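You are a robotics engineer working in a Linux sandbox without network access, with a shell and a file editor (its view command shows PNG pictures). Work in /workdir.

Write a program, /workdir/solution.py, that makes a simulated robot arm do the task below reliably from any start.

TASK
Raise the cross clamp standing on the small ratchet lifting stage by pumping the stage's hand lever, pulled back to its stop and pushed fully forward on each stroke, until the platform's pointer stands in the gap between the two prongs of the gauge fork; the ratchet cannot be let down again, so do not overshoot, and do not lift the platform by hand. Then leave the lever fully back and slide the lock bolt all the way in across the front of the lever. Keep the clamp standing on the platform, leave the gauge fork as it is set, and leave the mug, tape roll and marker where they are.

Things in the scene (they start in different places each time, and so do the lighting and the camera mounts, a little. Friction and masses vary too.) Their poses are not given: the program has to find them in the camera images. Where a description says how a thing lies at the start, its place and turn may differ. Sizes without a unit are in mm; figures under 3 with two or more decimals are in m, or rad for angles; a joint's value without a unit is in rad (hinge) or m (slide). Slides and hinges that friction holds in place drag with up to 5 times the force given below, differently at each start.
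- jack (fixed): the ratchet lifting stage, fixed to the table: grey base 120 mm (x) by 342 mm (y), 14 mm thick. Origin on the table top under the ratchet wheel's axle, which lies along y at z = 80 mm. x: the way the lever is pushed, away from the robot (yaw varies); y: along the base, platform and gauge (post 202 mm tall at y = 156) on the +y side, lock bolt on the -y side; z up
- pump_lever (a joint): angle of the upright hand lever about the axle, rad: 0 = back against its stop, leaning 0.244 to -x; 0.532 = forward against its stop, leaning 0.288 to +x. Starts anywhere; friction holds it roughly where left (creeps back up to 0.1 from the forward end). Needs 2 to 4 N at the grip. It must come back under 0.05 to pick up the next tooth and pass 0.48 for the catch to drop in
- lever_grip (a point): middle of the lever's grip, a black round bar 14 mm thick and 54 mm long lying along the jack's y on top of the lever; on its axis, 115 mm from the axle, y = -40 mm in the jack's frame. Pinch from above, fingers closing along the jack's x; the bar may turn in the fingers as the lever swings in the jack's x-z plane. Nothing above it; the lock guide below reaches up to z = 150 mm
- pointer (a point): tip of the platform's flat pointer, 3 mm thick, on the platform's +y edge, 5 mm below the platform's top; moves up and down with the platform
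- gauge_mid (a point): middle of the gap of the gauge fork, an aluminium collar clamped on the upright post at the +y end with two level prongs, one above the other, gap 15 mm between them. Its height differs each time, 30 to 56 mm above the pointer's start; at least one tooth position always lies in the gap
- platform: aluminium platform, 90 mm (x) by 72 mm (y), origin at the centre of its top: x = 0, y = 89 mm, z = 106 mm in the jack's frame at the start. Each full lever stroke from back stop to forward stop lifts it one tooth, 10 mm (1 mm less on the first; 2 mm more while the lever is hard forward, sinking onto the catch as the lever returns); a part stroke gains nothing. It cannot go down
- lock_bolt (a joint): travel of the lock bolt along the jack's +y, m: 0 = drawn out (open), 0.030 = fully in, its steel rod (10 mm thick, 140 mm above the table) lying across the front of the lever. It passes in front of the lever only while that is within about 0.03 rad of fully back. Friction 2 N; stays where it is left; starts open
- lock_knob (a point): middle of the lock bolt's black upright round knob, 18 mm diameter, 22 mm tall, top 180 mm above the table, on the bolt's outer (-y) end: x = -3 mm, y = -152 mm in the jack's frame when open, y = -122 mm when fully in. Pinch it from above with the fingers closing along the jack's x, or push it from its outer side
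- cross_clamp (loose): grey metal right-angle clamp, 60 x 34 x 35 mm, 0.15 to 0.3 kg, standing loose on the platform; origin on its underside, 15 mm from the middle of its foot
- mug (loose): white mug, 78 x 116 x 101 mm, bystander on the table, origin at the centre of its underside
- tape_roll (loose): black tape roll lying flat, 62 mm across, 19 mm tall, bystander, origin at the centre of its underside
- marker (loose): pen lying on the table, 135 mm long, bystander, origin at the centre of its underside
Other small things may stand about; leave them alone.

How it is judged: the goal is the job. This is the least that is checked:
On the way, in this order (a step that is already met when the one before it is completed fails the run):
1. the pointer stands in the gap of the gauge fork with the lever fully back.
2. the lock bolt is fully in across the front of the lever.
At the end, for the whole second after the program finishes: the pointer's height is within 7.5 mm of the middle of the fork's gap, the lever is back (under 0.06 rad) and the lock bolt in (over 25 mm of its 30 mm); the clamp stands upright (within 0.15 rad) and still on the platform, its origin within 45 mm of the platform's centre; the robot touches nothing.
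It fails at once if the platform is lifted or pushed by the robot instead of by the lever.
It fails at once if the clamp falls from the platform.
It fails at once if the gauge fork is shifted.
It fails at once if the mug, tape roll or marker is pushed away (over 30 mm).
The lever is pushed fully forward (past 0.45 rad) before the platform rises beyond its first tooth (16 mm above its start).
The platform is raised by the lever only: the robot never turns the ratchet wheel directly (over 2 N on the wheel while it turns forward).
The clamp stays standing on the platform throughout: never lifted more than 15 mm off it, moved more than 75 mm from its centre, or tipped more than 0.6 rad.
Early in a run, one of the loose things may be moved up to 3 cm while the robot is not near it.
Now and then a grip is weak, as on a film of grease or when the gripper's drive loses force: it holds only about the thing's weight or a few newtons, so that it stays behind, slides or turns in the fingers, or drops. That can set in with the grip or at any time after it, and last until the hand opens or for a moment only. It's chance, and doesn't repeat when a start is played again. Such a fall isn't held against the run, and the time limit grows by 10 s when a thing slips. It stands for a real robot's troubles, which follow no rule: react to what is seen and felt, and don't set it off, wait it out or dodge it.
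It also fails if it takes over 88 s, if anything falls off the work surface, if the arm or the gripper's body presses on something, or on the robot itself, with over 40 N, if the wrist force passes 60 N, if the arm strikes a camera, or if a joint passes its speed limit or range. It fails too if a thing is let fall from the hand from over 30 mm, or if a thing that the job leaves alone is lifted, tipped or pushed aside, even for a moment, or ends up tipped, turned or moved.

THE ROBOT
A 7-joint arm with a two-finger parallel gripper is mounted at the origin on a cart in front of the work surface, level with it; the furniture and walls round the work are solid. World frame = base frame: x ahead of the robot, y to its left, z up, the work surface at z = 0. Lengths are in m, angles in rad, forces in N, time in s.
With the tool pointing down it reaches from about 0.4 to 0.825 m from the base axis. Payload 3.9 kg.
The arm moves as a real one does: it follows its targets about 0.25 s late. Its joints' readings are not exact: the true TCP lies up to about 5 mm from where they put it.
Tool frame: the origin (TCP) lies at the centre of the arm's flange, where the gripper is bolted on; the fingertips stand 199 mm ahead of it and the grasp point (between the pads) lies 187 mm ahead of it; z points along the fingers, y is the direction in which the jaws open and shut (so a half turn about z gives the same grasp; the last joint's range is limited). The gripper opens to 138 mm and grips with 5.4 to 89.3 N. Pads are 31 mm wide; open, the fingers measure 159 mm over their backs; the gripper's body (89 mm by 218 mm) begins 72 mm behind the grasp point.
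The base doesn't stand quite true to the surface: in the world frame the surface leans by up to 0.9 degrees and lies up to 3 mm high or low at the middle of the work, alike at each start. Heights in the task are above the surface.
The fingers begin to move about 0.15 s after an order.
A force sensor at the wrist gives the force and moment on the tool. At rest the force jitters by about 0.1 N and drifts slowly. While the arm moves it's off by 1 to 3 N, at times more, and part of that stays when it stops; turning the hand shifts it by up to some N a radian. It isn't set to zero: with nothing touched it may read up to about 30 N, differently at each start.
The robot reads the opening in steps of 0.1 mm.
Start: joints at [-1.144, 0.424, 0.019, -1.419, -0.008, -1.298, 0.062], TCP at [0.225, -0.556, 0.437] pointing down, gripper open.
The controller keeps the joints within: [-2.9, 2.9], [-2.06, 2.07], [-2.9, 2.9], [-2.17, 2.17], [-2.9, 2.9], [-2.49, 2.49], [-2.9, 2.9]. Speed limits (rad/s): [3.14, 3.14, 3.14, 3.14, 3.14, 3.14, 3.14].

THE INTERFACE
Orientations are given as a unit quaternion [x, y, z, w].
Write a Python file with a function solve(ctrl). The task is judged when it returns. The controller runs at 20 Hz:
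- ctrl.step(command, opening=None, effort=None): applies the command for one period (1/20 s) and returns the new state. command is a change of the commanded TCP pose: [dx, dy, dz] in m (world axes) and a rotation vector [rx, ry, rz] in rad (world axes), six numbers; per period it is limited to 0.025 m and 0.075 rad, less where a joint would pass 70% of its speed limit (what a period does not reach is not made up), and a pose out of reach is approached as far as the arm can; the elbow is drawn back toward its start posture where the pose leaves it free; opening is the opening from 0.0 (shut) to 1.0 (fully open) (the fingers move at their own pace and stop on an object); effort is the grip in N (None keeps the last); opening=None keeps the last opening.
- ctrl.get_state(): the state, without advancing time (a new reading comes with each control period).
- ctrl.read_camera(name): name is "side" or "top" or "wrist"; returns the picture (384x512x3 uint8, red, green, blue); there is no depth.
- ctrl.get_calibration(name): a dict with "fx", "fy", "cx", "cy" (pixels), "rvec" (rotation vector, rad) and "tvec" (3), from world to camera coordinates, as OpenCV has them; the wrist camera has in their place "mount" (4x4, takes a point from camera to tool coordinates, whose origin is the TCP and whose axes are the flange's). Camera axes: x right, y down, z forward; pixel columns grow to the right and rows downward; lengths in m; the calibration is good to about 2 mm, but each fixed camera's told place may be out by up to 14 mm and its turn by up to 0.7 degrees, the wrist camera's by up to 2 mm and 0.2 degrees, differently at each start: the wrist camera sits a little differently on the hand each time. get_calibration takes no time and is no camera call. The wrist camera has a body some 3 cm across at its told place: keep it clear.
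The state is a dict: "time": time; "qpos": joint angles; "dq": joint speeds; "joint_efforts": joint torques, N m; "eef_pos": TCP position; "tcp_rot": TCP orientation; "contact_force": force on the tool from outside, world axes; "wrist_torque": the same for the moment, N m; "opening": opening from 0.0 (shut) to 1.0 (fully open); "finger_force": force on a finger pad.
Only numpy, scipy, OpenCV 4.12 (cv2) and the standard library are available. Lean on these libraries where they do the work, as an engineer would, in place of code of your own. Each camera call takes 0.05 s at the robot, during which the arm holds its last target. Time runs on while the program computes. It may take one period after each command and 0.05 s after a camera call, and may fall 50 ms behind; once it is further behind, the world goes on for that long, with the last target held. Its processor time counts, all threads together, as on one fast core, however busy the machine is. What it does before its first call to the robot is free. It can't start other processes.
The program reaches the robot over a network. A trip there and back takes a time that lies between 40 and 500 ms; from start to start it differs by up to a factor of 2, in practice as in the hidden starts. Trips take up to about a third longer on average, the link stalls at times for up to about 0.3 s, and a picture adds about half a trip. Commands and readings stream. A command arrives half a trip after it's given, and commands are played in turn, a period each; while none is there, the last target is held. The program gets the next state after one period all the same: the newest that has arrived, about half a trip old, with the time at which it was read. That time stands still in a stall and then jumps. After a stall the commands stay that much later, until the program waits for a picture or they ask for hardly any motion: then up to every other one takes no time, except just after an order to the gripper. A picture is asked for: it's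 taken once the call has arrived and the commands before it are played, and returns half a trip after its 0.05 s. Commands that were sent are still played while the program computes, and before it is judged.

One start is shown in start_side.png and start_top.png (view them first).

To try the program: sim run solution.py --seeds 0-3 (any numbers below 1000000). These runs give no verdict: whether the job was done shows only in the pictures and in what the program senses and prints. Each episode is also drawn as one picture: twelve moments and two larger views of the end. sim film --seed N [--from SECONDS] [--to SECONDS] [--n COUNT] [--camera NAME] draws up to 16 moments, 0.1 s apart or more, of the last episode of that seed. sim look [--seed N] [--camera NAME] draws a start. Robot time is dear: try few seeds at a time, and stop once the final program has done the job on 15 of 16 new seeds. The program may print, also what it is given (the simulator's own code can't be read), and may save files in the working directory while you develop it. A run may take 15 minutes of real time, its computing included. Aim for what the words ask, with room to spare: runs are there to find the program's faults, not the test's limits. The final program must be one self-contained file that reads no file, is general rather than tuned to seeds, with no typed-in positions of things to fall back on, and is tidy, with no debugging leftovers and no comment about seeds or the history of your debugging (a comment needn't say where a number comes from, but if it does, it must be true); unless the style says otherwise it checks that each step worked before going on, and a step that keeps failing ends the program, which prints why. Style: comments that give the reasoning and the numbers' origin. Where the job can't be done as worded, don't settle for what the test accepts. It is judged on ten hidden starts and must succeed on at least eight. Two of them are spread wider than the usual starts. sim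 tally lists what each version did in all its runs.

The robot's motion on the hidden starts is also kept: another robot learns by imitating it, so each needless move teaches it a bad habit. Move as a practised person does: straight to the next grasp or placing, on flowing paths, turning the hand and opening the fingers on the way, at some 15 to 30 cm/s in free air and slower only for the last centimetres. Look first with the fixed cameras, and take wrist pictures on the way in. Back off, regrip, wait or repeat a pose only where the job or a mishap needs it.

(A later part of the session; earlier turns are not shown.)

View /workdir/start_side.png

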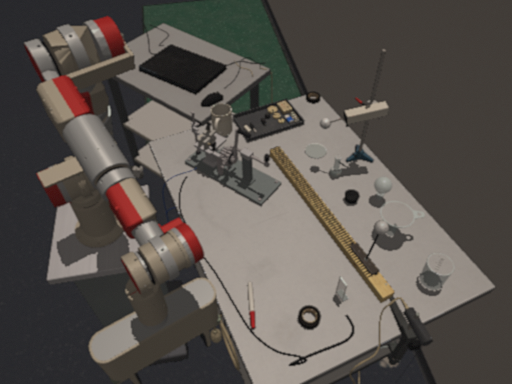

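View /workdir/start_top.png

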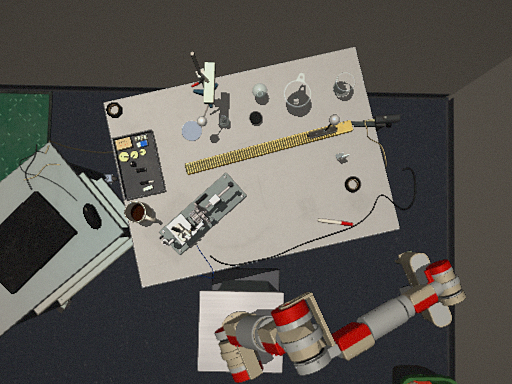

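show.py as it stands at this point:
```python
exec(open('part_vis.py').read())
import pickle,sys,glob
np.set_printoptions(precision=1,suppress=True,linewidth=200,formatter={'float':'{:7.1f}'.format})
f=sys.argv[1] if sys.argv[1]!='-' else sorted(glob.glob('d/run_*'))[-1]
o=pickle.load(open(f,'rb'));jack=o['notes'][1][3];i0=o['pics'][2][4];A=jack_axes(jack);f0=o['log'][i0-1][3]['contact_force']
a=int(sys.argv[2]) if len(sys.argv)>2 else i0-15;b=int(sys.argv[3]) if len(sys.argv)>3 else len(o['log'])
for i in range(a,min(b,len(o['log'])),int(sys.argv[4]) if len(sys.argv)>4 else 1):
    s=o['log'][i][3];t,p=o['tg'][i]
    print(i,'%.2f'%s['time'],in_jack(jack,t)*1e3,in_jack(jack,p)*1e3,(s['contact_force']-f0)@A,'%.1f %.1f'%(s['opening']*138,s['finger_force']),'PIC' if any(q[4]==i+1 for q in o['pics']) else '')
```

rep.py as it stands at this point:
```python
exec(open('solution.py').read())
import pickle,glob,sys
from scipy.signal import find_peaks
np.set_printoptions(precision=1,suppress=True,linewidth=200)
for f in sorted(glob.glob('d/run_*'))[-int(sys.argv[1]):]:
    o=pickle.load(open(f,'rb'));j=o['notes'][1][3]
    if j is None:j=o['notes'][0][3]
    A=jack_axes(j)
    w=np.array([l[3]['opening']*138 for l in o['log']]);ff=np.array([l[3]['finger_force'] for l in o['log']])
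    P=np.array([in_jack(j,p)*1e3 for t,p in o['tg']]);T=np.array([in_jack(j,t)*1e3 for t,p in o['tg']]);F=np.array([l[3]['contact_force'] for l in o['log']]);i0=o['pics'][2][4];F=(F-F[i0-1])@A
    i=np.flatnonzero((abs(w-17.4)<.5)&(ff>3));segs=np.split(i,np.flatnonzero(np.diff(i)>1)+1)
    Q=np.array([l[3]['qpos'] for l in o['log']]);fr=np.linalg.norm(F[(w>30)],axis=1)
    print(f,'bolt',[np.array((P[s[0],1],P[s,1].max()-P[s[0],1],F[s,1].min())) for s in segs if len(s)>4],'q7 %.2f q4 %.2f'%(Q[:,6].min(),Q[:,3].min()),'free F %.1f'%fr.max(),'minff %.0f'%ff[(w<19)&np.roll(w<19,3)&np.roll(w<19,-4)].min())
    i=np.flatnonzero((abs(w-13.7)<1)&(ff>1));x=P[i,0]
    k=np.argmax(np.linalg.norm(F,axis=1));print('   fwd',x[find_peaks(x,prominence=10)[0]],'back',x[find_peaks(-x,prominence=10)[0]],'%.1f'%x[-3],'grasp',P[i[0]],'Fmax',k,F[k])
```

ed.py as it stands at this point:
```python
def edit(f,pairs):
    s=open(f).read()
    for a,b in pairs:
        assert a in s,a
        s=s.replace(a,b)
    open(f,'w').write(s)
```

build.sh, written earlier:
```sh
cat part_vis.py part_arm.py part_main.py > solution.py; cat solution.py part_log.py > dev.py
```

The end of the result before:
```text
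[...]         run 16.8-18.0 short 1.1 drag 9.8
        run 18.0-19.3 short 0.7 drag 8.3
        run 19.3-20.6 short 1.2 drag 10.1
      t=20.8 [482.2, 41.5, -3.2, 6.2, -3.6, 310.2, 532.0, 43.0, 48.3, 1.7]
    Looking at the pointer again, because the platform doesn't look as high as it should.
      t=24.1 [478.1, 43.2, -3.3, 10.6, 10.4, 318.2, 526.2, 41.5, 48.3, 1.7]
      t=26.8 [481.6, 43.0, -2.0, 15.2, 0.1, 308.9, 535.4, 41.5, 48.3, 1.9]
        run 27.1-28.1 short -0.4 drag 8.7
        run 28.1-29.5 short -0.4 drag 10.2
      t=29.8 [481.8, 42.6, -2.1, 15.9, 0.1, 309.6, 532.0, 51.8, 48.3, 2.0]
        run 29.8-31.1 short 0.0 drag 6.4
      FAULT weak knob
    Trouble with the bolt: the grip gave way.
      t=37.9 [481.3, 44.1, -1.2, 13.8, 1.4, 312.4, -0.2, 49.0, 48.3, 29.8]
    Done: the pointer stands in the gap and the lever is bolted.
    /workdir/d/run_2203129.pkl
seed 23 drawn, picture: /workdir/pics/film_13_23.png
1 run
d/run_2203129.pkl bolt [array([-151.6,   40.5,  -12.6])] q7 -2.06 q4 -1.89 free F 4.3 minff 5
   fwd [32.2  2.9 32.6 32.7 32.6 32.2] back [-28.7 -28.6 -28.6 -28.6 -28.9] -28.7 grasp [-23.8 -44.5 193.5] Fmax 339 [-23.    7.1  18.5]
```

```bash
cd /workdir; python3 show.py - 180 245 2; cat > part_fault.py <<'E'

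# fault injection (harness only): the lever is left 8 mm short of its back stop; the hand is turned 17 degrees further at the knob
_go = Job.go_from_lever_to_knob
_n = [0]
def _faulty(self):
    _n[0] += 1
    if _n[0] == 1:
        print('  FAULT lever left forward'); self.arm.glide(in_world(self.jack, grip_point(0.017) + self.seat))
        for _ in range(12): self.arm.step()
    _go(self)
Job.go_from_lever_to_knob = _faulty
_solve2 = solve
_ll = Job.lock_lever
def _lock(self):
    _ll(self)
    for yaw in (98, 106, 114):
        self.arm.glide(self.arm.target, hand_over(self.jack, yaw))
        for _ in range(16): self.arm.step()
        print(yaw, np.round(self.arm.state['qpos'], 2), np.round((self.arm.point - self.arm.target) * 1000, 1), np.round((Rotation.from_quat(self.arm.state['tcp_rot']) * self.arm.hand.inv()).as_rotvec(), 3))
Job.lock_lever = _lock
E
cat dev.py part_fault.py > fault.py; sim run fault.py --seeds 74; python3 rep.py 1
```

```text
180 9.98 [  -42.2   -44.5   192.6] [    2.0   -44.5   194.9] [    7.1    -3.2     0.2] 13.7 20.0 
182 10.09 [  -42.2   -44.5   192.6] [  -12.0   -44.6   195.2] [    8.0    -4.3     2.0] 13.7 20.0 
184 10.18 [  -42.2   -44.5   192.6] [  -21.3   -44.6   194.5] [    7.0    -4.6     0.2] 13.7 20.0 
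186 10.28 [  -42.2   -44.5   192.6] [  -28.4   -44.5   193.5] [    7.6    -5.1    -3.7] 13.7 20.0 
188 10.39 [  -42.7   -44.5   192.6] [  -28.7   -44.5   193.5] [   13.4    -6.1    -6.0] 13.7 20.0 
190 10.45 [  -39.0   -44.5   192.6] [  -28.7   -44.5   193.5] [   14.4    -6.1    -6.4] 13.7 20.0 
192 10.59 [  -28.6   -44.5   192.7] [  -28.7   -44.4   193.5] [   15.6    -6.5    -6.7] 13.7 20.0 
194 10.65 [  -14.8   -44.5   195.2] [  -30.9   -44.5   193.5] [    8.7    -4.0    -2.5] 18.4 5.2 
196 10.65 [  -15.2   -44.5   195.1] [  -30.9   -44.5   193.5] [    8.7    -4.0    -2.5] 18.4 5.2 
198 10.88 [  -17.5   -44.2   194.5] [  -31.2   -44.4   193.5] [   10.4    -5.7    -3.0] 19.0 5.3 
200 10.98 [  -21.7   -43.8   193.4] [  -30.6   -44.5   193.5] [    8.4    -5.6    -2.8] 17.9 5.1 
202 11.08 [  -26.0   -43.3   192.3] [  -28.5   -44.5   193.5] [    0.4    -3.0     0.7] 14.0 5.4 
204 11.18 [  -28.3   -43.0   191.7] [  -27.2   -42.4   193.3] [   -0.7     4.7    -0.4] 18.4 0.0 
206 11.28 [  -28.7   -43.0   191.6] [  -18.7   -40.5   193.8] [    0.3     0.3     0.3] 41.2 0.0 
208 11.38 [  -28.7   -43.0   191.6] [  -16.7   -37.5   194.1] [   -0.3     0.6    -0.3] 50.4 0.0 
210 11.48 [  -28.7   -43.0   191.6] [  -18.5   -39.8   194.3] [    0.2     0.1     0.3] 51.9 0.0 
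212 11.57 [  -28.7   -43.0   191.6] [  -19.6   -42.5   193.1] [    1.0    -1.2     0.4] 51.9 0.0 
214 11.69 [  -28.7   -43.0   191.6] [  -25.3   -43.0   191.6] [    0.2    -0.0    -0.6] 52.0 0.0 
216 12.20 [  -28.7   -43.0   191.6] [  -28.6   -43.4   191.9] [   -0.2    -0.0     0.3] 44.4 0.0 
218 12.31 [  -28.7   -43.0   191.6] [  -28.6   -43.3   191.9] [   -0.1    -0.1     0.1] 18.0 0.0 
220 12.42 [  -28.6   -43.0   191.6] [  -28.4   -43.3   191.9] [    0.3    -0.9     0.2] 13.7 20.0 
222 12.53 [  -27.0   -43.0   191.7] [  -28.4   -43.3   191.9] [    0.3    -0.4    -0.4] 13.7 20.0 
224 12.62 [  -21.8   -43.0   192.1] [  -28.4   -43.3   191.9] [    0.4    -0.7    -0.7] 13.7 20.0 
226 12.71 [  -13.0   -43.1   192.7] [  -28.4   -43.3   191.9] [    0.2    -0.9    -0.7] 13.7 20.0 
228 12.78 [   -2.7   -43.1   193.5] [  -28.4   -43.2   191.9] [    0.1    -1.3    -0.9] 13.8 20.0 
230 12.78 [    6.1   -43.2   194.2] [  -28.4   -43.2   191.9] [    0.1    -1.3    -0.9] 13.8 20.0 
232 13.02 [   11.3   -43.2   194.5] [  -24.0   -43.3   192.8] [   -8.7     2.0     9.8] 13.8 20.0 
234 13.12 [   12.9   -43.2   194.7] [  -21.0   -43.4   193.5] [  -11.6     3.3    11.9] 13.8 20.0 
236 13.22 [   12.9   -43.2   194.7] [  -17.0   -43.4   194.0] [  -12.2     2.8    12.3] 13.8 20.0 
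238 13.32 [    9.4   -43.2   195.0] [  -10.5   -43.4   194.3] [  -10.9     2.6    10.8] 13.8 20.0 
240 13.42 [   -0.5   -43.3   195.3] [   -4.3   -43.4   194.4] [   -9.7     2.1     7.8] 13.8 20.0 
242 13.52 [  -13.7   -43.3   194.3] [    0.3   -43.4   194.7] [   -9.2     1.4     8.1] 13.8 20.0 
244 13.61 [  -26.7   -43.3   191.9] [    2.4   -43.4   194.7] [   -8.8     1.7     6.8] 13.8 20.0 
seed 74: ran (30.12 s, 0.31 s of it while the program computed)
  peaks (forces smoothed over 0.04 s; joint_speed as a share of its limit): {'wrist_N': 31.32, 'joint_speed': 0.57}
  printed:
      t=3.2 [480.5, -167.6, -5.5, 6.2, 1.1, 712.5, 242.9, 0.0, 33.7, 2.0]
    The gap is 33.7 mm above the pointer: 3 strokes.
      t=6.3 [482.9, -163.3, -5.2, 3.0, 1.8, 723.5, 237.4, 0.0, 33.7, 2.0]
        run 6.5-7.6 short -1.8 drag 7.0
        run 7.6-8.9 short 2.9 drag 8.2
        run 8.9-10.1 short 1.0 drag 5.5
        run 10.1-11.4 short 2.6 drag 7.4
        run 11.4-12.7 short 1.1 drag 5.1
        run 12.7-14.8 short -0.6 drag 8.1
      t=15.2 [482.8, -163.8, -10.1, 12.0, -5.5, 712.4, 532.0, 33.9, 33.7, 2.3]
        run 15.2-16.9 short 0.0 drag 5.9
      FAULT lever left forward
        run 20.9-21.9 short 1.2 drag 4.2
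      t=23.8 [483.1, -162.9, -6.3, 7.6, -0.7, 720.8, 31.2, 29.0, 33.7, 31.0]
    98 [-0.42  0.47  0.06 -1.4  -0.02 -1.28 -2.8 ] [ 0.3 -0.1  0.3] [-0. -0.  0.]
    106 [-0.53  0.45  0.21 -1.43 -0.09 -1.27 -2.88] [ 0.2 -0.1  0.2] [0. 0. 0.]
    114 [-0.75  0.44  0.55 -1.49 -0.23 -1.29 -2.89] [0.4 1.9 0.3] [-0.     0.002  0.003]
    Done: the pointer stands in the gap and the lever is bolted.
    /workdir/d/run_2204507.pkl
seed 74 drawn, picture: /workdir/pics/film_14_74.png
1 run
d/run_2204507.pkl bolt [array([-151.9,   27. ,  -26.7])] q7 -2.89 q4 -1.78 free F 7.0 minff 20
   fwd [30.6 31.3 31.9] back [-29.5 -29.5 -29.4] -22.2 grasp [ -0.7 -41.3 193.8] Fmax 407 [  4.3 -26.7 -12.4]
```

```bash
cd /workdir; python3 show.py - 128 290 2; python3 show.py - 385 415 2; cat part_main.py
```

```text
128 7.73 [  -38.0   -41.3   190.3] [  -29.5   -41.6   189.0] [   10.7     6.7     5.2] 13.7 20.0 
130 7.84 [  -27.3   -41.3   190.9] [  -29.5   -41.6   189.0] [   11.0     6.9     5.1] 13.7 20.0 
132 7.94 [  -13.1   -41.3   193.2] [  -29.5   -41.6   189.0] [   11.2     6.8     5.0] 13.7 20.0 
134 8.01 [    1.4   -41.3   193.7] [  -29.5   -41.6   189.0] [   10.2     6.2     4.7] 13.7 20.0 
136 8.15 [   15.8   -41.3   192.4] [  -29.3   -41.4   189.1] [    1.2     1.2     0.6] 13.7 20.0 
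138 8.23 [   29.8   -41.3   189.3] [  -28.7   -41.4   189.4] [   -1.4     0.8    -4.0] 13.7 20.0 
140 8.32 [   40.5   -41.3   189.0] [  -26.7   -41.4   189.9] [   -3.7     3.3    -5.0] 13.8 20.2 
142 8.44 [   44.3   -41.3   189.0] [  -19.0   -41.7   191.3] [   -8.8     9.5     3.4] 14.0 20.0 
144 8.53 [   44.4   -41.3   189.0] [   -9.1   -42.0   192.1] [  -10.0    12.6    11.2] 14.0 20.1 
146 8.65 [   44.4   -41.3   189.0] [   11.7   -41.9   190.6] [   -6.4     8.2     5.5] 14.0 20.0 
148 8.75 [   44.4   -41.3   189.0] [   21.4   -42.0   189.6] [   -6.3     7.3     5.4] 14.0 19.9 
150 8.85 [   44.4   -41.3   189.0] [   26.7   -41.9   188.8] [   -6.6     6.0     2.1] 14.0 19.9 
152 8.94 [   45.1   -41.3   189.0] [   29.2   -41.9   188.3] [   -7.5     5.9     1.0] 14.0 19.9 
154 9.04 [   41.3   -41.3   189.0] [   30.2   -41.9   188.0] [   -7.4     6.6     0.8] 13.8 19.9 
156 9.15 [   30.3   -41.3   189.2] [   30.4   -41.9   188.0] [   -7.5     6.6     1.3] 13.8 19.9 
158 9.25 [   16.0   -41.3   192.4] [   30.6   -41.9   187.9] [   -7.3     6.4     1.0] 13.8 19.9 
160 9.35 [    1.2   -41.3   193.7] [   30.6   -41.9   187.9] [   -5.4     6.0     0.5] 14.0 19.9 
162 9.44 [  -13.6   -41.3   193.1] [   30.6   -41.9   188.0] [   -4.8     6.1     1.6] 13.8 19.9 
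164 9.55 [  -28.1   -41.3   190.7] [   30.1   -41.8   188.3] [   -0.3     2.7    -5.2] 13.7 19.9 
166 9.64 [  -39.1   -41.3   190.3] [   26.4   -41.9   189.3] [    4.2     3.5    -5.6] 13.7 19.9 
168 9.73 [  -42.9   -41.3   190.3] [   14.5   -42.1   192.1] [    6.2     2.8     0.4] 13.7 20.0 
170 9.82 [  -43.1   -41.3   190.3] [    1.7   -42.1   193.8] [    7.5     5.4     4.8] 13.7 20.0 
172 9.94 [  -43.1   -41.3   190.3] [  -15.2   -42.1   194.0] [    6.0     5.2     5.3] 13.7 20.0 
174 10.03 [  -43.1   -41.3   190.3] [  -25.4   -42.0   193.0] [    4.0     3.6     1.6] 13.7 20.0 
176 10.15 [  -43.6   -41.3   190.3] [  -29.4   -42.1   192.3] [    7.5     4.6     2.3] 13.7 20.0 
178 10.24 [  -40.0   -41.3   190.3] [  -29.5   -42.1   192.3] [    9.3     5.3     2.9] 13.7 20.0 
180 10.32 [  -29.7   -41.3   190.3] [  -29.5   -42.1   192.3] [   10.0     5.0     2.8] 13.7 20.0 
182 10.44 [  -16.3   -41.3   192.8] [  -29.5   -42.1   192.3] [   11.0     5.1     2.8] 13.7 20.0 
184 10.55 [   -2.4   -41.3   193.8] [  -29.5   -42.1   192.3] [   10.2     4.7     2.7] 13.7 20.0 
186 10.64 [   11.4   -41.3   193.0] [  -29.4   -42.0   192.4] [    4.1     1.1     1.2] 13.7 20.0 
188 10.75 [   25.0   -41.3   190.6] [  -28.6   -41.9   192.6] [   -0.7     0.4    -3.9] 13.7 20.0 
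190 10.84 [   37.5   -41.3   189.0] [  -27.3   -41.9   192.9] [   -3.5     1.9    -4.2] 13.8 20.2 
192 10.94 [   44.5   -41.3   189.0] [  -21.7   -42.2   194.0] [   -7.2     9.1     3.7] 14.0 20.2 
194 11.05 [   45.6   -41.3   189.0] [   -9.4   -42.5   194.8] [   -8.5    10.7    15.8] 14.0 20.1 
196 11.15 [   45.6   -41.3   189.0] [    7.1   -42.4   193.8] [   -7.0     9.1    11.3] 14.0 20.1 
198 11.22 [   45.6   -41.3   189.0] [   17.2   -42.3   192.1] [   -5.5     7.0     5.6] 14.0 20.1 
200 11.35 [   45.6   -41.3   189.0] [   25.8   -42.4   190.7] [   -5.5     5.7     4.0] 14.0 19.9 
202 11.44 [   45.6   -41.3   189.0] [   28.4   -42.4   190.2] [   -7.3     6.1     3.2] 14.0 19.9 
204 11.55 [   45.4   -41.3   189.0] [   29.9   -42.4   189.9] [   -7.0     6.2     2.3] 14.0 19.9 
206 11.65 [   38.0   -41.3   189.0] [   30.6   -42.4   189.7] [   -7.3     6.4     1.7] 13.8 19.9 
208 11.73 [   24.6   -41.3   190.7] [   31.0   -42.4   189.7] [   -7.5     6.5     1.5] 13.8 19.9 
210 11.82 [   10.0   -41.3   193.2] [   31.3   -42.4   189.6] [   -7.5     6.4     1.6] 13.8 19.9 
212 11.95 [   -4.8   -41.3   193.7] [   31.3   -42.3   189.6] [   -6.0     5.9     2.2] 13.8 19.9 
214 12.04 [  -19.6   -41.3   192.4] [   31.3   -42.3   189.6] [   -4.9     4.1     1.5] 13.8 19.9 
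216 12.15 [  -32.9   -41.3   190.3] [   29.7   -42.2   190.2] [   -0.3    -0.0    -4.4] 13.7 19.9 
218 12.22 [  -40.4   -41.3   190.3] [   24.9   -42.4   191.4] [    6.1     2.1     0.2] 13.7 20.0 
220 12.35 [  -41.6   -41.3   190.3] [    8.2   -42.5   194.9] [    7.3     3.8     9.1] 13.7 20.0 
222 12.44 [  -41.6   -41.3   190.3] [   -4.6   -42.6   195.1] [    7.3     5.4     7.4] 13.7 20.0 
224 12.54 [  -41.6   -41.3   190.3] [  -17.8   -42.6   194.2] [    4.6     4.0     6.3] 13.7 20.0 
226 12.60 [  -41.6   -41.3   190.3] [  -23.4   -42.6   193.6] [    3.6     3.9     3.3] 13.7 20.0 
228 12.74 [  -42.0   -41.3   190.3] [  -29.4   -42.6   192.7] [    5.4     4.3     4.6] 13.7 20.0 
230 12.82 [  -38.2   -41.3   190.3] [  -29.4   -42.6   192.7] [    6.9     4.1     3.5] 13.7 20.0 
232 12.93 [  -27.5   -41.3   190.8] [  -29.4   -42.6   192.7] [    7.4     3.6     3.6] 13.7 20.0 
234 13.05 [  -13.2   -41.3   193.2] [  -29.4   -42.6   192.7] [    7.3     3.6     3.6] 13.7 20.0 
236 13.12 [    1.4   -41.3   193.7] [  -29.4   -42.6   192.7] [    7.4     3.4     3.7] 13.7 20.0 
238 13.23 [   15.9   -41.3   192.4] [  -29.3   -42.4   192.7] [    0.7    -0.5     2.9] 13.7 20.0 
240 13.35 [   30.1   -41.3   189.3] [  -28.7   -42.4   193.0] [   -1.7     1.5    -2.9] 13.8 20.1 
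242 13.42 [   40.9   -41.3   189.0] [  -27.2   -42.4   193.3] [   -3.3     1.1    -3.1] 13.8 20.2 
244 13.54 [   44.6   -41.3   189.0] [  -18.4   -42.7   194.7] [  -12.8     8.2    10.3] 14.0 20.1 
246 13.64 [   44.8   -41.3   189.0] [   -3.3   -42.8   194.9] [   -9.0     9.6    16.0] 14.0 20.1 
248 13.75 [   44.8   -41.3   189.0] [   13.1   -42.7   193.2] [   -6.9     7.7     9.1] 13.8 20.1 
250 13.84 [   44.8   -41.3   189.0] [   21.0   -42.7   191.5] [   -5.9     6.4     5.4] 13.8 20.1 
252 13.84 [   44.8   -41.3   189.0] [   21.0   -42.7   191.5] [   -5.9     6.4     5.4] 13.8 20.1 
254 14.05 [   44.8   -41.3   189.0] [   27.9   -42.7   190.2] [   -6.8     5.3     3.6] 13.8 20.0 
256 14.12 [   44.8   -41.3   189.0] [   28.8   -42.7   190.0] [   -6.8     5.4     2.9] 13.8 20.0 
258 14.23 [   45.8   -41.3   189.0] [   29.4   -42.7   189.9] [   -7.0     5.0     2.8] 13.8 20.0 
260 14.33 [   47.8   -41.3   189.0] [   29.8   -42.7   189.8] [   -6.7     4.5     2.5] 13.8 20.0 
262 14.45 [   49.8   -41.3   189.0] [   30.1   -42.7   189.7] [   -6.7     4.1     2.0] 13.8 19.9 
264 14.54 [   51.8   -41.3   189.0] [   30.4   -42.7   189.7] [   -6.6     4.0     1.8] 13.8 19.9 
266 14.65 [   53.8   -41.3   189.0] [   31.0   -42.7   189.6] [   -7.3     4.2     1.1] 13.8 19.9 
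268 14.75 [   55.8   -41.3   189.0] [   31.4   -42.7   189.5] [   -8.9     3.6     1.6] 13.8 20.0 
270 14.80 [   57.8   -41.3   189.0] [   31.4   -42.6   189.5] [  -10.4     3.6     2.2] 13.8 20.0 PIC
272 15.40 [   59.1   -41.3   189.0] [   31.8   -42.7   189.3] [  -21.5     7.2     6.3] 14.0 20.0 
274 15.43 [   51.8   -41.3   189.0] [   31.8   -42.7   189.3] [  -21.5     7.3     6.4] 14.0 20.0 
276 15.43 [   38.4   -41.3   189.0] [   31.8   -42.7   189.3] [  -21.5     7.3     6.4] 14.0 20.0 
278 15.70 [   24.0   -41.3   190.8] [   31.8   -42.7   189.2] [  -23.3     7.6     6.9] 14.0 20.0 
280 15.80 [    9.6   -41.3   193.2] [   31.9   -42.8   189.2] [  -23.8     7.6     7.0] 14.0 20.0 
282 15.89 [   -5.0   -41.3   193.7] [   31.8   -42.8   189.2] [  -22.9     7.9     6.7] 14.0 20.0 
284 15.99 [  -19.5   -41.3   192.4] [   31.8   -42.8   189.2] [  -19.1     9.9     6.7] 14.0 20.0 
286 16.10 [  -32.7   -41.3   190.3] [   31.5   -42.8   189.3] [   -8.0     8.6     5.4] 13.8 19.9 
288 16.19 [  -40.0   -41.3   190.3] [   31.3   -42.7   189.5] [   -1.9     3.0    -0.4] 13.8 19.9 
385 21.03 [   -5.1  -150.8   175.3] [   -4.9  -151.9   175.3] [    0.6     1.4     0.2] 17.4 40.0 
387 21.15 [   -5.1  -143.5   175.3] [   -4.9  -151.9   175.3] [   -0.2     1.0     0.7] 17.4 40.0 
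389 21.22 [   -5.1  -130.2   175.3] [   -4.9  -151.9   175.3] [   -0.3     0.9     0.7] 17.4 40.0 
391 21.34 [   -5.1  -116.9   175.3] [   -4.9  -151.9   175.3] [   -0.3     0.9     0.7] 17.4 40.0 
393 21.44 [   -5.1  -109.6   175.3] [   -4.9  -151.9   175.2] [    0.1     0.8     5.9] 17.4 40.0 
395 21.54 [   -5.1  -108.4   175.3] [   -4.9  -148.5   175.3] [   -0.4    -4.6     4.2] 17.4 40.0 
397 21.62 [   -5.1  -108.4   175.3] [   -4.8  -139.4   175.3] [   -0.0    -2.7     1.8] 17.4 40.0 
399 21.74 [   -5.1  -108.4   175.3] [   -4.7  -125.2   175.3] [   -1.7     0.3     2.8] 17.4 40.0 
401 21.85 [   -5.1  -108.4   175.3] [   -4.8  -125.1   175.5] [    1.5   -18.9    -8.6] 17.4 40.0 
403 21.94 [   -5.0  -111.6   175.3] [   -4.8  -125.0   175.5] [    3.0   -23.7   -10.6] 17.4 40.0 
405 22.01 [   -4.8  -121.9   175.4] [   -4.8  -125.0   175.5] [    3.7   -25.3   -11.6] 17.4 40.0 
407 22.13 [   -4.8  -125.1   175.5] [   -4.8  -124.9   175.5] [    4.3   -26.7   -12.4] 17.4 40.0 
409 22.23 [   -4.8  -125.1   175.5] [   -4.8  -124.9   175.5] [    4.2   -26.5   -11.6] 17.4 40.0 
411 22.33 [   -4.8  -125.1   175.5] [   -4.8  -125.0   175.5] [    2.7   -17.5   -13.2] 17.4 40.0 
413 22.41 [   -4.8  -125.1   175.5] [   -4.8  -125.1   175.5] [    3.0   -12.4   -10.6] 17.4 40.0 


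# ---------------------------------------------------------------- the job

# Seen from beyond the jack, 45 degrees down, the fork stands clear of the clamp and a millimetre of
# height is most of a pixel. The fingertips stay 30 mm above the post and the lever.
LOOK_POINT, LOOK_YAW, LOOK_TILT = (0.025, 0.088, 0.250), 10, 31
GRASP_YAW = 90          # fingers closing along the jack's x, the camera over the platform
GRIP_Y = -0.043         # middle of the part of the grip that stands clear of the lever
KNOB = np.array([-0.003, -0.154, 0.175])    # pinched here, the fingertips stay above the knob's stem
READY_WIDTH = 0.052     # 17 mm or more to spare on each side of the grip or the knob
LEVER_EFFORT = 20       # more than the lever can drag, yet the bar turns easily between the pads
KNOB_EFFORT = 40        # only friction carries the bolt, which may drag with 10 N
LEVER_DRAG = 7.0        # N, pads included; mid-range of what was felt, assumed until a stroke tells
BOLT_DRAG = 9.0         # N, near the top of the told 2 to 10, as there is only the one push
BACK, FORWARD = -1, 1
TRIES = 3


def tooth_height(tooth):
    return max(tooth * TOOTH - 0.001, 0)


def nearest_tooth(height):
    return round((height + 0.001) / TOOTH)


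def grip_point(travel):
    """The grip's middle (jack's frame) at a travel along its arc; beyond the stops, level onwards."""
    angle = np.clip(travel / LEVER_LENGTH, 0, STROKE)
    beyond, lean = travel - angle * LEVER_LENGTH, angle - BACK_LEAN
    return np.array([LEVER_LENGTH * np.sin(lean) + beyond, GRIP_Y, AXLE_Z + LEVER_LENGTH * np.cos(lean)])


def grip_travel(point):
    """The travel at which the grip has this point's x: the pads let the bar ride up and down."""
    return LEVER_LENGTH * (np.arcsin(np.clip(point[0] / LEVER_LENGTH, -1, 1)) + BACK_LEAN)


class Job:
    def __init__(self, arm, jack):
        self.arm, self.jack = arm, jack
        self.no_force = np.array(arm.state["contact_force"])
        self.seat = np.zeros(3)     # the hand's offset from the middle of the grip that it holds
        self.drag = {BACK: LEVER_DRAG, FORWARD: LEVER_DRAG}
        self.stops_known = False    # whether the lever's stops were felt with the present grip

    def hand_in_jack(self):
        return in_jack(self.jack, self.arm.point)

    def measure(self, doubt, unknown, play=0.4, least=0.28):
        """The jack's state in a new wrist picture, or None.

        Views from straight above say little about its height and lean, hence the small play.
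        """
        return find_from_wrist(self.arm.look(), self.jack, doubt, unknown, play, least)

    def inspect(self, unknown, arch=False):
        """Go to the slanted view and measure there, trying from higher up if that fails."""
        for attempt in range(TRIES):
            point = in_world(self.jack, LOOK_POINT) + (self.jack[LIFT] + 0.025 * attempt) * UP
            self.arm.glide(point, hand_over(self.jack, LOOK_YAW, LOOK_TILT), READY_WIDTH, 0.3, 0.6, arch)
            if not self.arm.arrive(0.008):
                self.arm.reckon_anew()
            # The top camera's told pose may put the jack some 35 mm out.
            found = self.measure(0.048, unknown, play=1.0, least=0.36 - 0.025 * attempt)
            if found is not None:
                self.jack = found
                return
        raise Failure("the wrist camera can't make out the jack")

    def reach_down(self, point):
        self.arm.glide(in_world(self.jack, point), hand_over(self.jack, GRASP_YAW), READY_WIDTH, ramp=0.55, arch=True)
        if not self.arm.arrive(0.007):
            raise Mishap("the hand doesn't get down to its grasp")

    def pinch(self, effort):
        self.no_force = np.array(self.arm.state["contact_force"])
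        self.arm.step(width=0, effort=effort)

    def let_go(self):
        """Take the load off before the fingers open, so that the hand doesn't spring aside."""
        self.arm.glide(self.arm.point, ramp=0.15)
        for _ in range(30):
            self.arm.step(width=READY_WIDTH)
            if self.arm.width > KNOB_WIDTH + 0.002:
                return
        raise Failure("the fingers do not open")

    def run_to_stop(self, path, travel_of, stop, sense, thickness, feel, known):
        """Carry the held part along path(travel) to its stop; return how far short of it the hand reads.

        With feel, go on until the hand stands still at the stop: at its very place if that is known by
        touch, else near it under more force than the drag. Without feel, return 3 mm early: the
        commands under way finish the stroke while the next one begins.
        """
        arm, drag, drags = self.arm, self.drag[sense], []
        # The arm gives about 1 mm per newton, so the target must lead by the drag; 6.5 mm more
        # overcome the friction of its own joints and press the part lightly against the stop.
        start = travel_of(in_jack(self.jack, arm.target))
        end = stop + sense * (0.001 * drag + 0.0065)
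        plan = list(start + (end - start) * progress(abs(end - start) / 0.15, 0.3))
        due = arm.state["time"] + len(plan) * PERIOD + 0.55     # the lagging arm should be there by then
        against = unit(path(stop - sense * 0.001) - path(stop)) @ jack_axes(self.jack).T
        rest_short, rest_time = sense * (stop - travel_of(self.hand_in_jack())), arm.state["time"]
        for _ in range(160):
            if plan:
                travel = plan.pop(0)
            elif arm.state["time"] > due:
                travel += sense * 0.001     # stiffer than expected: lean harder
            arm.step(in_world(self.jack, path(travel)))
            force = arm.state["contact_force"] - self.no_force
            short, push = sense * (stop - travel_of(self.hand_in_jack())), force @ against
            if abs(arm.width - thickness) > 0.004 or short < -0.007:
                raise Slip("the grip gave way")
            if abs(short - rest_short) > 0.0003:
                if 0.004 < short < min(rest_short, 0.025):
                    drags.append(push)
                    drag = np.clip(np.median(drags), 3, 20)
                rest_short, rest_time = short, arm.state["time"]
            standing = arm.state["time"] > rest_time + 0.09
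            felt = standing and (known and short < 0.0006 or short < 0.005 and push > drag + 2)
            if felt or short < 0.003 and not feel:
                self.drag[sense] = drag
                return short
            if np.linalg.norm(force) > 40 or sense * (travel - stop) > 0.040:
                break
        raise Mishap(f"it stuck {1000 * short:.0f} mm short of its stop")

    def pinch_lever(self):
        """Close on the grip. A picture taken meanwhile places the jack anew, from the working pose."""
        self.pinch(LEVER_EFFORT)
        found = self.measure(0.012, (LEVER,))
        if found is not None:
            self.jack = found
        self.arm.await_grip(GRIP_WIDTH, LEVER_EFFORT)
        hand = self.hand_in_jack()
        self.seat, self.stops_known = hand - grip_point(grip_travel(hand)), False

    def take_lever(self):
        self.reach_down(grip_point(self.jack[LEVER] * LEVER_LENGTH))
        self.pinch_lever()

    def swing(self, sense, feel=False):
        """Bring the lever to one of its stops, gripping it afresh if it slips."""
        stop = STROKE * LEVER_LENGTH if sense == FORWARD else 0.0
        for _ in range(TRIES):
            try:
                feel = feel or not self.stops_known
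                short = self.run_to_stop(lambda travel: grip_point(travel) + self.seat, grip_travel,
                                         stop, sense, GRIP_WIDTH, feel, self.stops_known)
            except Slip:
                print("The lever slipped; gripping it again.")
                # The bar lies against the trailing finger.
                travel = grip_travel(self.hand_in_jack()) - sense * max(self.arm.width - GRIP_WIDTH, 0) / 2
                grip = grip_point(np.clip(travel, 0, STROKE * LEVER_LENGTH))
                self.arm.glide(in_world(self.jack, grip), width=READY_WIDTH, ramp=0.3)
                self.arm.arrive(0.006)
                self.pinch_lever()
                continue
            if feel and not self.stops_known:
                # Touch places the stop better than any picture does.
                self.jack[:3] = in_world(self.jack, [-sense * short, 0, 0])
                self.stops_known = True
            self.jack[LEVER] = stop / LEVER_LENGTH
            return
        raise Mishap("the lever keeps slipping")

    def confirm_height(self, tooth):
        """From the forward stop the camera sees the rack's head askew, so that its height shows."""
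        found = self.measure(0.004, (LIFT,))
        # This view reads from 1 mm low to 4 mm high; a stroke can only have missed a tooth, not gained two.
        if found is None or found[LIFT] < tooth_height(tooth) + OVER_TRAVEL - 0.004:
            raise Mishap("the platform doesn't look as high as it should")

    def raise_platform(self):
        """Pump up to the tooth nearest the gap's middle; ends holding the lever against its back stop."""
        goal, tooth = nearest_tooth(self.jack[GAUGE]), 0
        print(f"The gap is {1000 * self.jack[GAUGE]:.1f} mm above the pointer: {goal} strokes.")
        for _ in range(TRIES):
            try:
                self.take_lever()
                for stroke in range(tooth + 1, goal + 1):
                    self.swing(BACK)
                    self.swing(FORWARD, feel=stroke == goal)
                    self.jack[LIFT] = tooth_height(stroke)
                if tooth < goal:
                    self.confirm_height(goal)
                self.swing(BACK, feel=True)
                return
            except Mishap as mishap:
                print(f"Looking at the pointer again, because {mishap}.")
            # An extra stroke can't be undone, so only the slanted view may ask for one.
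            self.let_go()
            self.inspect((LEVER, LIFT), arch=True)
            tooth = nearest_tooth(self.jack[LIFT])
            if tooth > goal:
                raise Failure("the pointer stands above the gap")
        raise Failure("the pointer can't be brought into the gap")

    def knob_point(self):
        return KNOB + [0, self.jack[BOLT], 0]

    def go_from_lever_to_knob(self):
        """The grip's free end points at the knob, so the open fingers slide off one and round the other."""
        self.let_go()
        self.arm.glide(in_world(self.jack, self.knob_point()), width=READY_WIDTH + 0.012)
        if not self.arm.arrive(0.005):
            raise Mishap("the hand doesn't get to the knob")

    def slide_bolt(self):
        self.pinch(KNOB_EFFORT)
        self.arm.await_grip(KNOB_WIDTH, KNOB_EFFORT)
        self.drag[FORWARD] = BOLT_DRAG
        drawn_out = self.hand_in_jack() - [0, self.jack[BOLT], 0]
        self.run_to_stop(lambda travel: drawn_out + [0, travel, 0], lambda point: point[1] - drawn_out[1],
                         BOLT_TRAVEL, FORWARD, KNOB_WIDTH, feel=True, known=False)

    def lock_lever(self):
        """Slide the bolt in, lift the hand clear and check from there."""
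        for attempt in range(TRIES + 1):
            felt_home = False
            try:
                if attempt == 0:
                    self.go_from_lever_to_knob()
                elif self.jack[LEVER] > 0.02:
                    self.take_lever()
                    self.swing(BACK, feel=True)
                    self.go_from_lever_to_knob()
                else:
                    self.reach_down(self.knob_point())
                self.slide_bolt()
                felt_home, self.jack[BOLT] = True, BOLT_TRAVEL
            except Mishap as mishap:
                print(f"Trouble with the bolt: {mishap}.")
            self.let_go()
            self.arm.glide(in_world(self.jack, KNOB + [0, BOLT_TRAVEL, 0.06]), arch=not felt_home)
            self.arm.arrive(0.010)
            found = self.measure(0.008, (BOLT, LEVER))
            if found is None:
                raise Failure("the wrist camera can't make out the bolt")
            self.jack = found
            # The bolt only passes a lever that is fully back, so it vouches for both.
            if self.jack[BOLT] > BOLT_TRAVEL - 0.0015:
                return
        raise Failure(f"the bolt goes in only {1000 * self.jack[BOLT]:.0f} mm")


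def locate(ctrl):
    for _ in range(TRIES):
        jack = find_from_above(fixed_view(ctrl.read_camera("top"), ctrl.get_calibration("top")))
        if jack is not None:
            return jack
    raise Failure("the top camera can't find the jack")


def solve(ctrl):
    try:
        jack = locate(ctrl)
        job = Job(Arm(ctrl), jack)
        job.inspect((LEVER, GAUGE))
        job.raise_platform()
        job.lock_lever()
        print("Done: the pointer stands in the gap and the lever is bolted.")
    except (Failure, Mishap) as reason:
        print(f"Stopped: {reason}.")
```

```bash
cd /workdir; python3 - <<'E'
from ed import edit
edit('part_main.py',[
('''        # The arm gives about 1 mm per newton, so the target must lead by the drag; 6.5 mm more
        # overcome the friction of its own joints and press the part lightly against the stop.
        start = travel_of(in_jack(self.jack, arm.target))
        end = stop + sense * (0.001 * drag + 0.0065)
''','''        against = unit(path(stop - sense * 0.001) - path(stop)) @ jack_axes(self.jack).T
        # Measured at the stops, the arm gives about 0.85 mm per newton along its reach and 1.5 across.
        # The target leads by the drag and 6 N more, for the joints' friction and a light press.
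        give = 0.00085 + 0.00065 * (against @ unit(np.cross(UP, arm.target))) ** 2
        start, end = travel_of(in_jack(self.jack, arm.target)), stop + sense * give * (drag + 6)
'''),
('''by then
        against = unit(path(stop - sense * 0.001) - path(stop)) @ jack_axes(self.jack).T
''','''by then
'''),
("return 3 mm early","return 2 mm early"),("short < 0.003 and not feel","short < 0.002 and not feel"),
("sense * (travel - stop) > 0.040","sense * (travel - stop) > 0.045"),
('''            raise Mishap("the platform doesn't look as high as it should")
''','''            raise Mishap("the platform doesn't look as high as it should")
        print(f"With the lever hard forward the platform is seen {1000 * found[LIFT]:.1f} mm up.")
'''),
('''        print("Done: the pointer stands in the gap and the lever is bolted.")''',
'''        print(f"Done: the lever is at {job.jack[LEVER]:.3f} rad and the bolt {1000 * job.jack[BOLT]:.1f} mm in.")'''),
])
E
sh build.sh
cat > part_fault.py <<'E'

# fault injection (harness only): the lever is left well short of its back stop; a slanted look after the job
_go = Job.go_from_lever_to_knob
_n = [0]
def _faulty(self):
    _n[0] += 1
    if _n[0] == 1:
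        print('  FAULT lever left forward'); self.arm.glide(in_world(self.jack, grip_point(0.024) + self.seat))
        for _ in range(14): self.arm.step()
    _go(self)
Job.go_from_lever_to_knob = _faulty
E
cat > part_after.py <<'E'

_ll = Job.lock_lever
def _lock(self):
    _ll(self); keep = self.jack.copy(); self.jack[LIFT] *= 0.5
    self.inspect((LEVER, LIFT, GAUGE), arch=True); print('  AFTER pointer - gap mid %.1f mm' % (1000 * (self.jack[LIFT] - self.jack[GAUGE]))); self.jack = keep
Job.lock_lever = _lock
E
cat dev.py part_fault.py > fault.py; sim run fault.py --seeds 74; python3 rep.py 1
cat dev.py part_after.py > after.py; sim run after.py --seeds 5,46,78 | grep -v '  run '; python3 rep.py 3
```

```text
seed 74: ran (33.99 s, 0.67 s of it while the program computed)
  peaks (forces smoothed over 0.04 s; joint_speed as a share of its limit): {'wrist_N': 51.45, 'joint_speed': 0.55}
  printed:
      t=3.2 [480.3, -168.0, -5.4, 5.9, 0.7, 711.5, 243.1, 0.0, 33.7, 2.1]
    The gap is 33.7 mm above the pointer: 3 strokes.
      t=6.5 [482.8, -163.8, -5.3, 2.7, 1.8, 725.3, 237.5, 0.0, 33.7, 2.1]
        run 6.7-7.7 short -1.6 drag 7.6
        run 7.7-9.0 short 0.7 drag 6.9
        run 9.0-10.3 short 0.2 drag 6.5
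        run 10.3-11.6 short 1.7 drag 7.4
        run 11.6-12.8 short 2.0 drag 5.6
        run 12.8-14.3 short -0.6 drag 8.3
      t=14.7 [482.9, -163.8, -10.3, 11.6, -5.5, 712.7, 532.0, 34.2, 33.7, 2.3]
    With the lever hard forward the platform is seen 34.2 mm up.
        run 14.7-16.3 short 0.1 drag 6.0
      FAULT lever left forward
    Trouble with the bolt: it stuck 16 mm short of its stop.
      t=23.8 [483.9, -163.1, -7.9, 6.2, -3.6, 721.7, 96.9, 29.0, 33.7, 14.6]
      t=25.9 [483.9, -163.9, -5.8, 6.0, -5.8, 721.0, 102.4, 29.0, 33.7, 14.5]
        run 26.1-27.0 short -0.5 drag 5.7
        run 29.5-30.5 short -0.8 drag 3.0
      t=32.5 [483.3, -163.0, -5.9, 7.7, -2.1, 721.9, -3.9, 29.0, 33.7, 30.5]
    Done: the lever is at -0.004 rad and the bolt 30.5 mm in.
    /workdir/d/run_2209770.pkl
seed 74 drawn, picture: /workdir/pics/film_15_74.png
1 run
d/run_2209770.pkl bolt [array([-150.2,   12.4,  -43.3]), array([-140.6,   16.5,  -23.9])] q7 -2.68 q4 -1.78 free F 8.2 minff 20
   fwd [ 31.6  31.6  31.7 -17.2] back [-29.4 -29.4 -29.3 -29.3] -29.1 grasp [ -1.6 -41.8 194. ] Fmax 398 [  8.8 -42.6 -24.5]
seed 5: ran (31.59 s, 0.52 s of it while the program computed)
  peaks (forces smoothed over 0.04 s; joint_speed as a share of its limit): {'wrist_N': 18.73, 'joint_speed': 0.55}
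  printed:
      t=3.4 [535.5, -172.0, -5.8, 8.5, 2.0, 679.1, 244.4, 0.0, 44.2, 1.1]
    The gap is 44.2 mm above the pointer: 5 strokes.
      t=6.3 [537.4, -168.3, -5.1, 5.0, 5.0, 688.4, 244.1, 0.0, 44.2, 1.1]
      t=19.6 [538.4, -168.4, -6.3, 10.5, -1.7, 691.3, 532.0, 50.9, 44.2, 1.1]
    With the lever hard forward the platform is seen 50.9 mm up.
      t=27.1 [538.3, -168.0, -6.9, 5.9, -1.3, 687.8, -6.7, 49.0, 44.2, 30.6]
      t=30.1 [539.4, -169.6, -6.1, 10.1, 5.5, 701.2, -10.5, 48.7, 43.0, 30.6]
      AFTER pointer - gap mid 5.7 mm
    Done: the lever is at -0.007 rad and the bolt 30.6 mm in.
    /workdir/d/run_2211048.pkl
seed 46: ran (34.24 s, 0.52 s of it while the program computed)
  peaks (forces smoothed over 0.04 s; joint_speed as a share of its limit): {'wrist_N': 25.43, 'joint_speed': 0.52}
  printed:
      t=3.3 [548.9, -187.1, -5.6, 12.3, 3.6, 527.3, 284.6, 0.0, 55.9, 1.1]
    The gap is 55.9 mm above the pointer: 6 strokes.
      t=6.1 [551.2, -185.9, -4.8, 5.9, 2.8, 537.9, 290.6, 0.0, 55.9, 1.1]
      t=22.3 [551.9, -186.7, -5.0, 9.6, -2.1, 539.8, 532.0, 60.7, 55.9, 0.9]
    With the lever hard forward the platform is seen 60.7 mm up.
      t=30.0 [551.1, -186.0, -3.7, 8.5, 0.2, 541.2, -0.2, 59.0, 55.9, 30.5]
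      t=32.7 [552.1, -185.0, -6.2, 14.4, 5.4, 543.5, -10.7, 58.9, 55.1, 30.6]
      AFTER pointer - gap mid 3.7 mm
    Done: the lever is at -0.000 rad and the bolt 30.5 mm in.
    /workdir/d/run_2211150.pkl
seed 78: ran (30.28 s, 0.67 s of it while the program computed)
  peaks (forces smoothed over 0.04 s; joint_speed as a share of its limit): {'wrist_N': 27.51, 'joint_speed': 0.56}
  printed:
      t=4.3 [451.4, 118.8, -3.0, 15.1, 4.2, 671.7, 248.9, 0.0, 38.4, 1.6]
    The gap is 38.4 mm above the pointer: 4 strokes.
      t=7.5 [458.0, 119.6, -3.5, 7.7, 1.1, 672.6, 258.1, 0.0, 38.4, 1.6]
      t=18.6 [457.5, 119.6, -3.4, 9.3, -0.8, 676.0, 532.0, 40.1, 38.4, 1.7]
    With the lever hard forward the platform is seen 40.1 mm up.
      t=26.0 [457.7, 119.0, -4.9, 6.2, 1.6, 673.9, -4.0, 39.0, 38.4, 30.1]
      t=28.7 [454.1, 117.5, -3.2, 14.7, 4.9, 679.8, -10.5, 38.7, 37.8, 30.3]
      AFTER pointer - gap mid 0.9 mm
    Done: the lever is at -0.004 rad and the bolt 30.1 mm in.
    /workdir/d/run_2210957.pkl
seed 5 drawn, picture: /workdir/pics/film_18_5.png
seed 46 drawn, picture: /workdir/pics/film_18_46.png
seed 78 drawn, picture: /workdir/pics/film_18_78.png
3 run
d/run_2210957.pkl bolt [array([-152.5,   28.4,  -16.3])] q7 -2.23 q4 -1.90 free F 4.5 minff 20
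   fwd [31.3 31.5 31.2 31.5] back [-29.5 -29.6 -29.5 -29.6] -29.6 grasp [ -0.9 -36.2 194.7] Fmax 267 [-10.1   7.4  24. ]
d/run_2211048.pkl bolt [array([-151. ,   29.3,  -15.5])] q7 -2.62 q4 -1.67 free F 4.7 minff 20
   fwd [31.7 31.7 31.7 31.7 31.8] back [-29.3 -29.4 -29.3 -29.3 -29.2] -28.9 grasp [ -2.8 -43.5 193.7] Fmax 199 [-7.7 11.3 15.4]
d/run_2211150.pkl bolt [array([-150.2,   29.7,  -22.1])] q7 -2.51 q4 -1.59 free F 7.5 minff 20
   fwd [32.5 32.6 32.6 32.6 32.6 32.6] back [-28.4 -28.4 -28.4 -28.4 -28.3 -28.2] -28.0 grasp [  4.9 -41.  193.8] Fmax 541 [  8.7 -22.1  -6.8]
```

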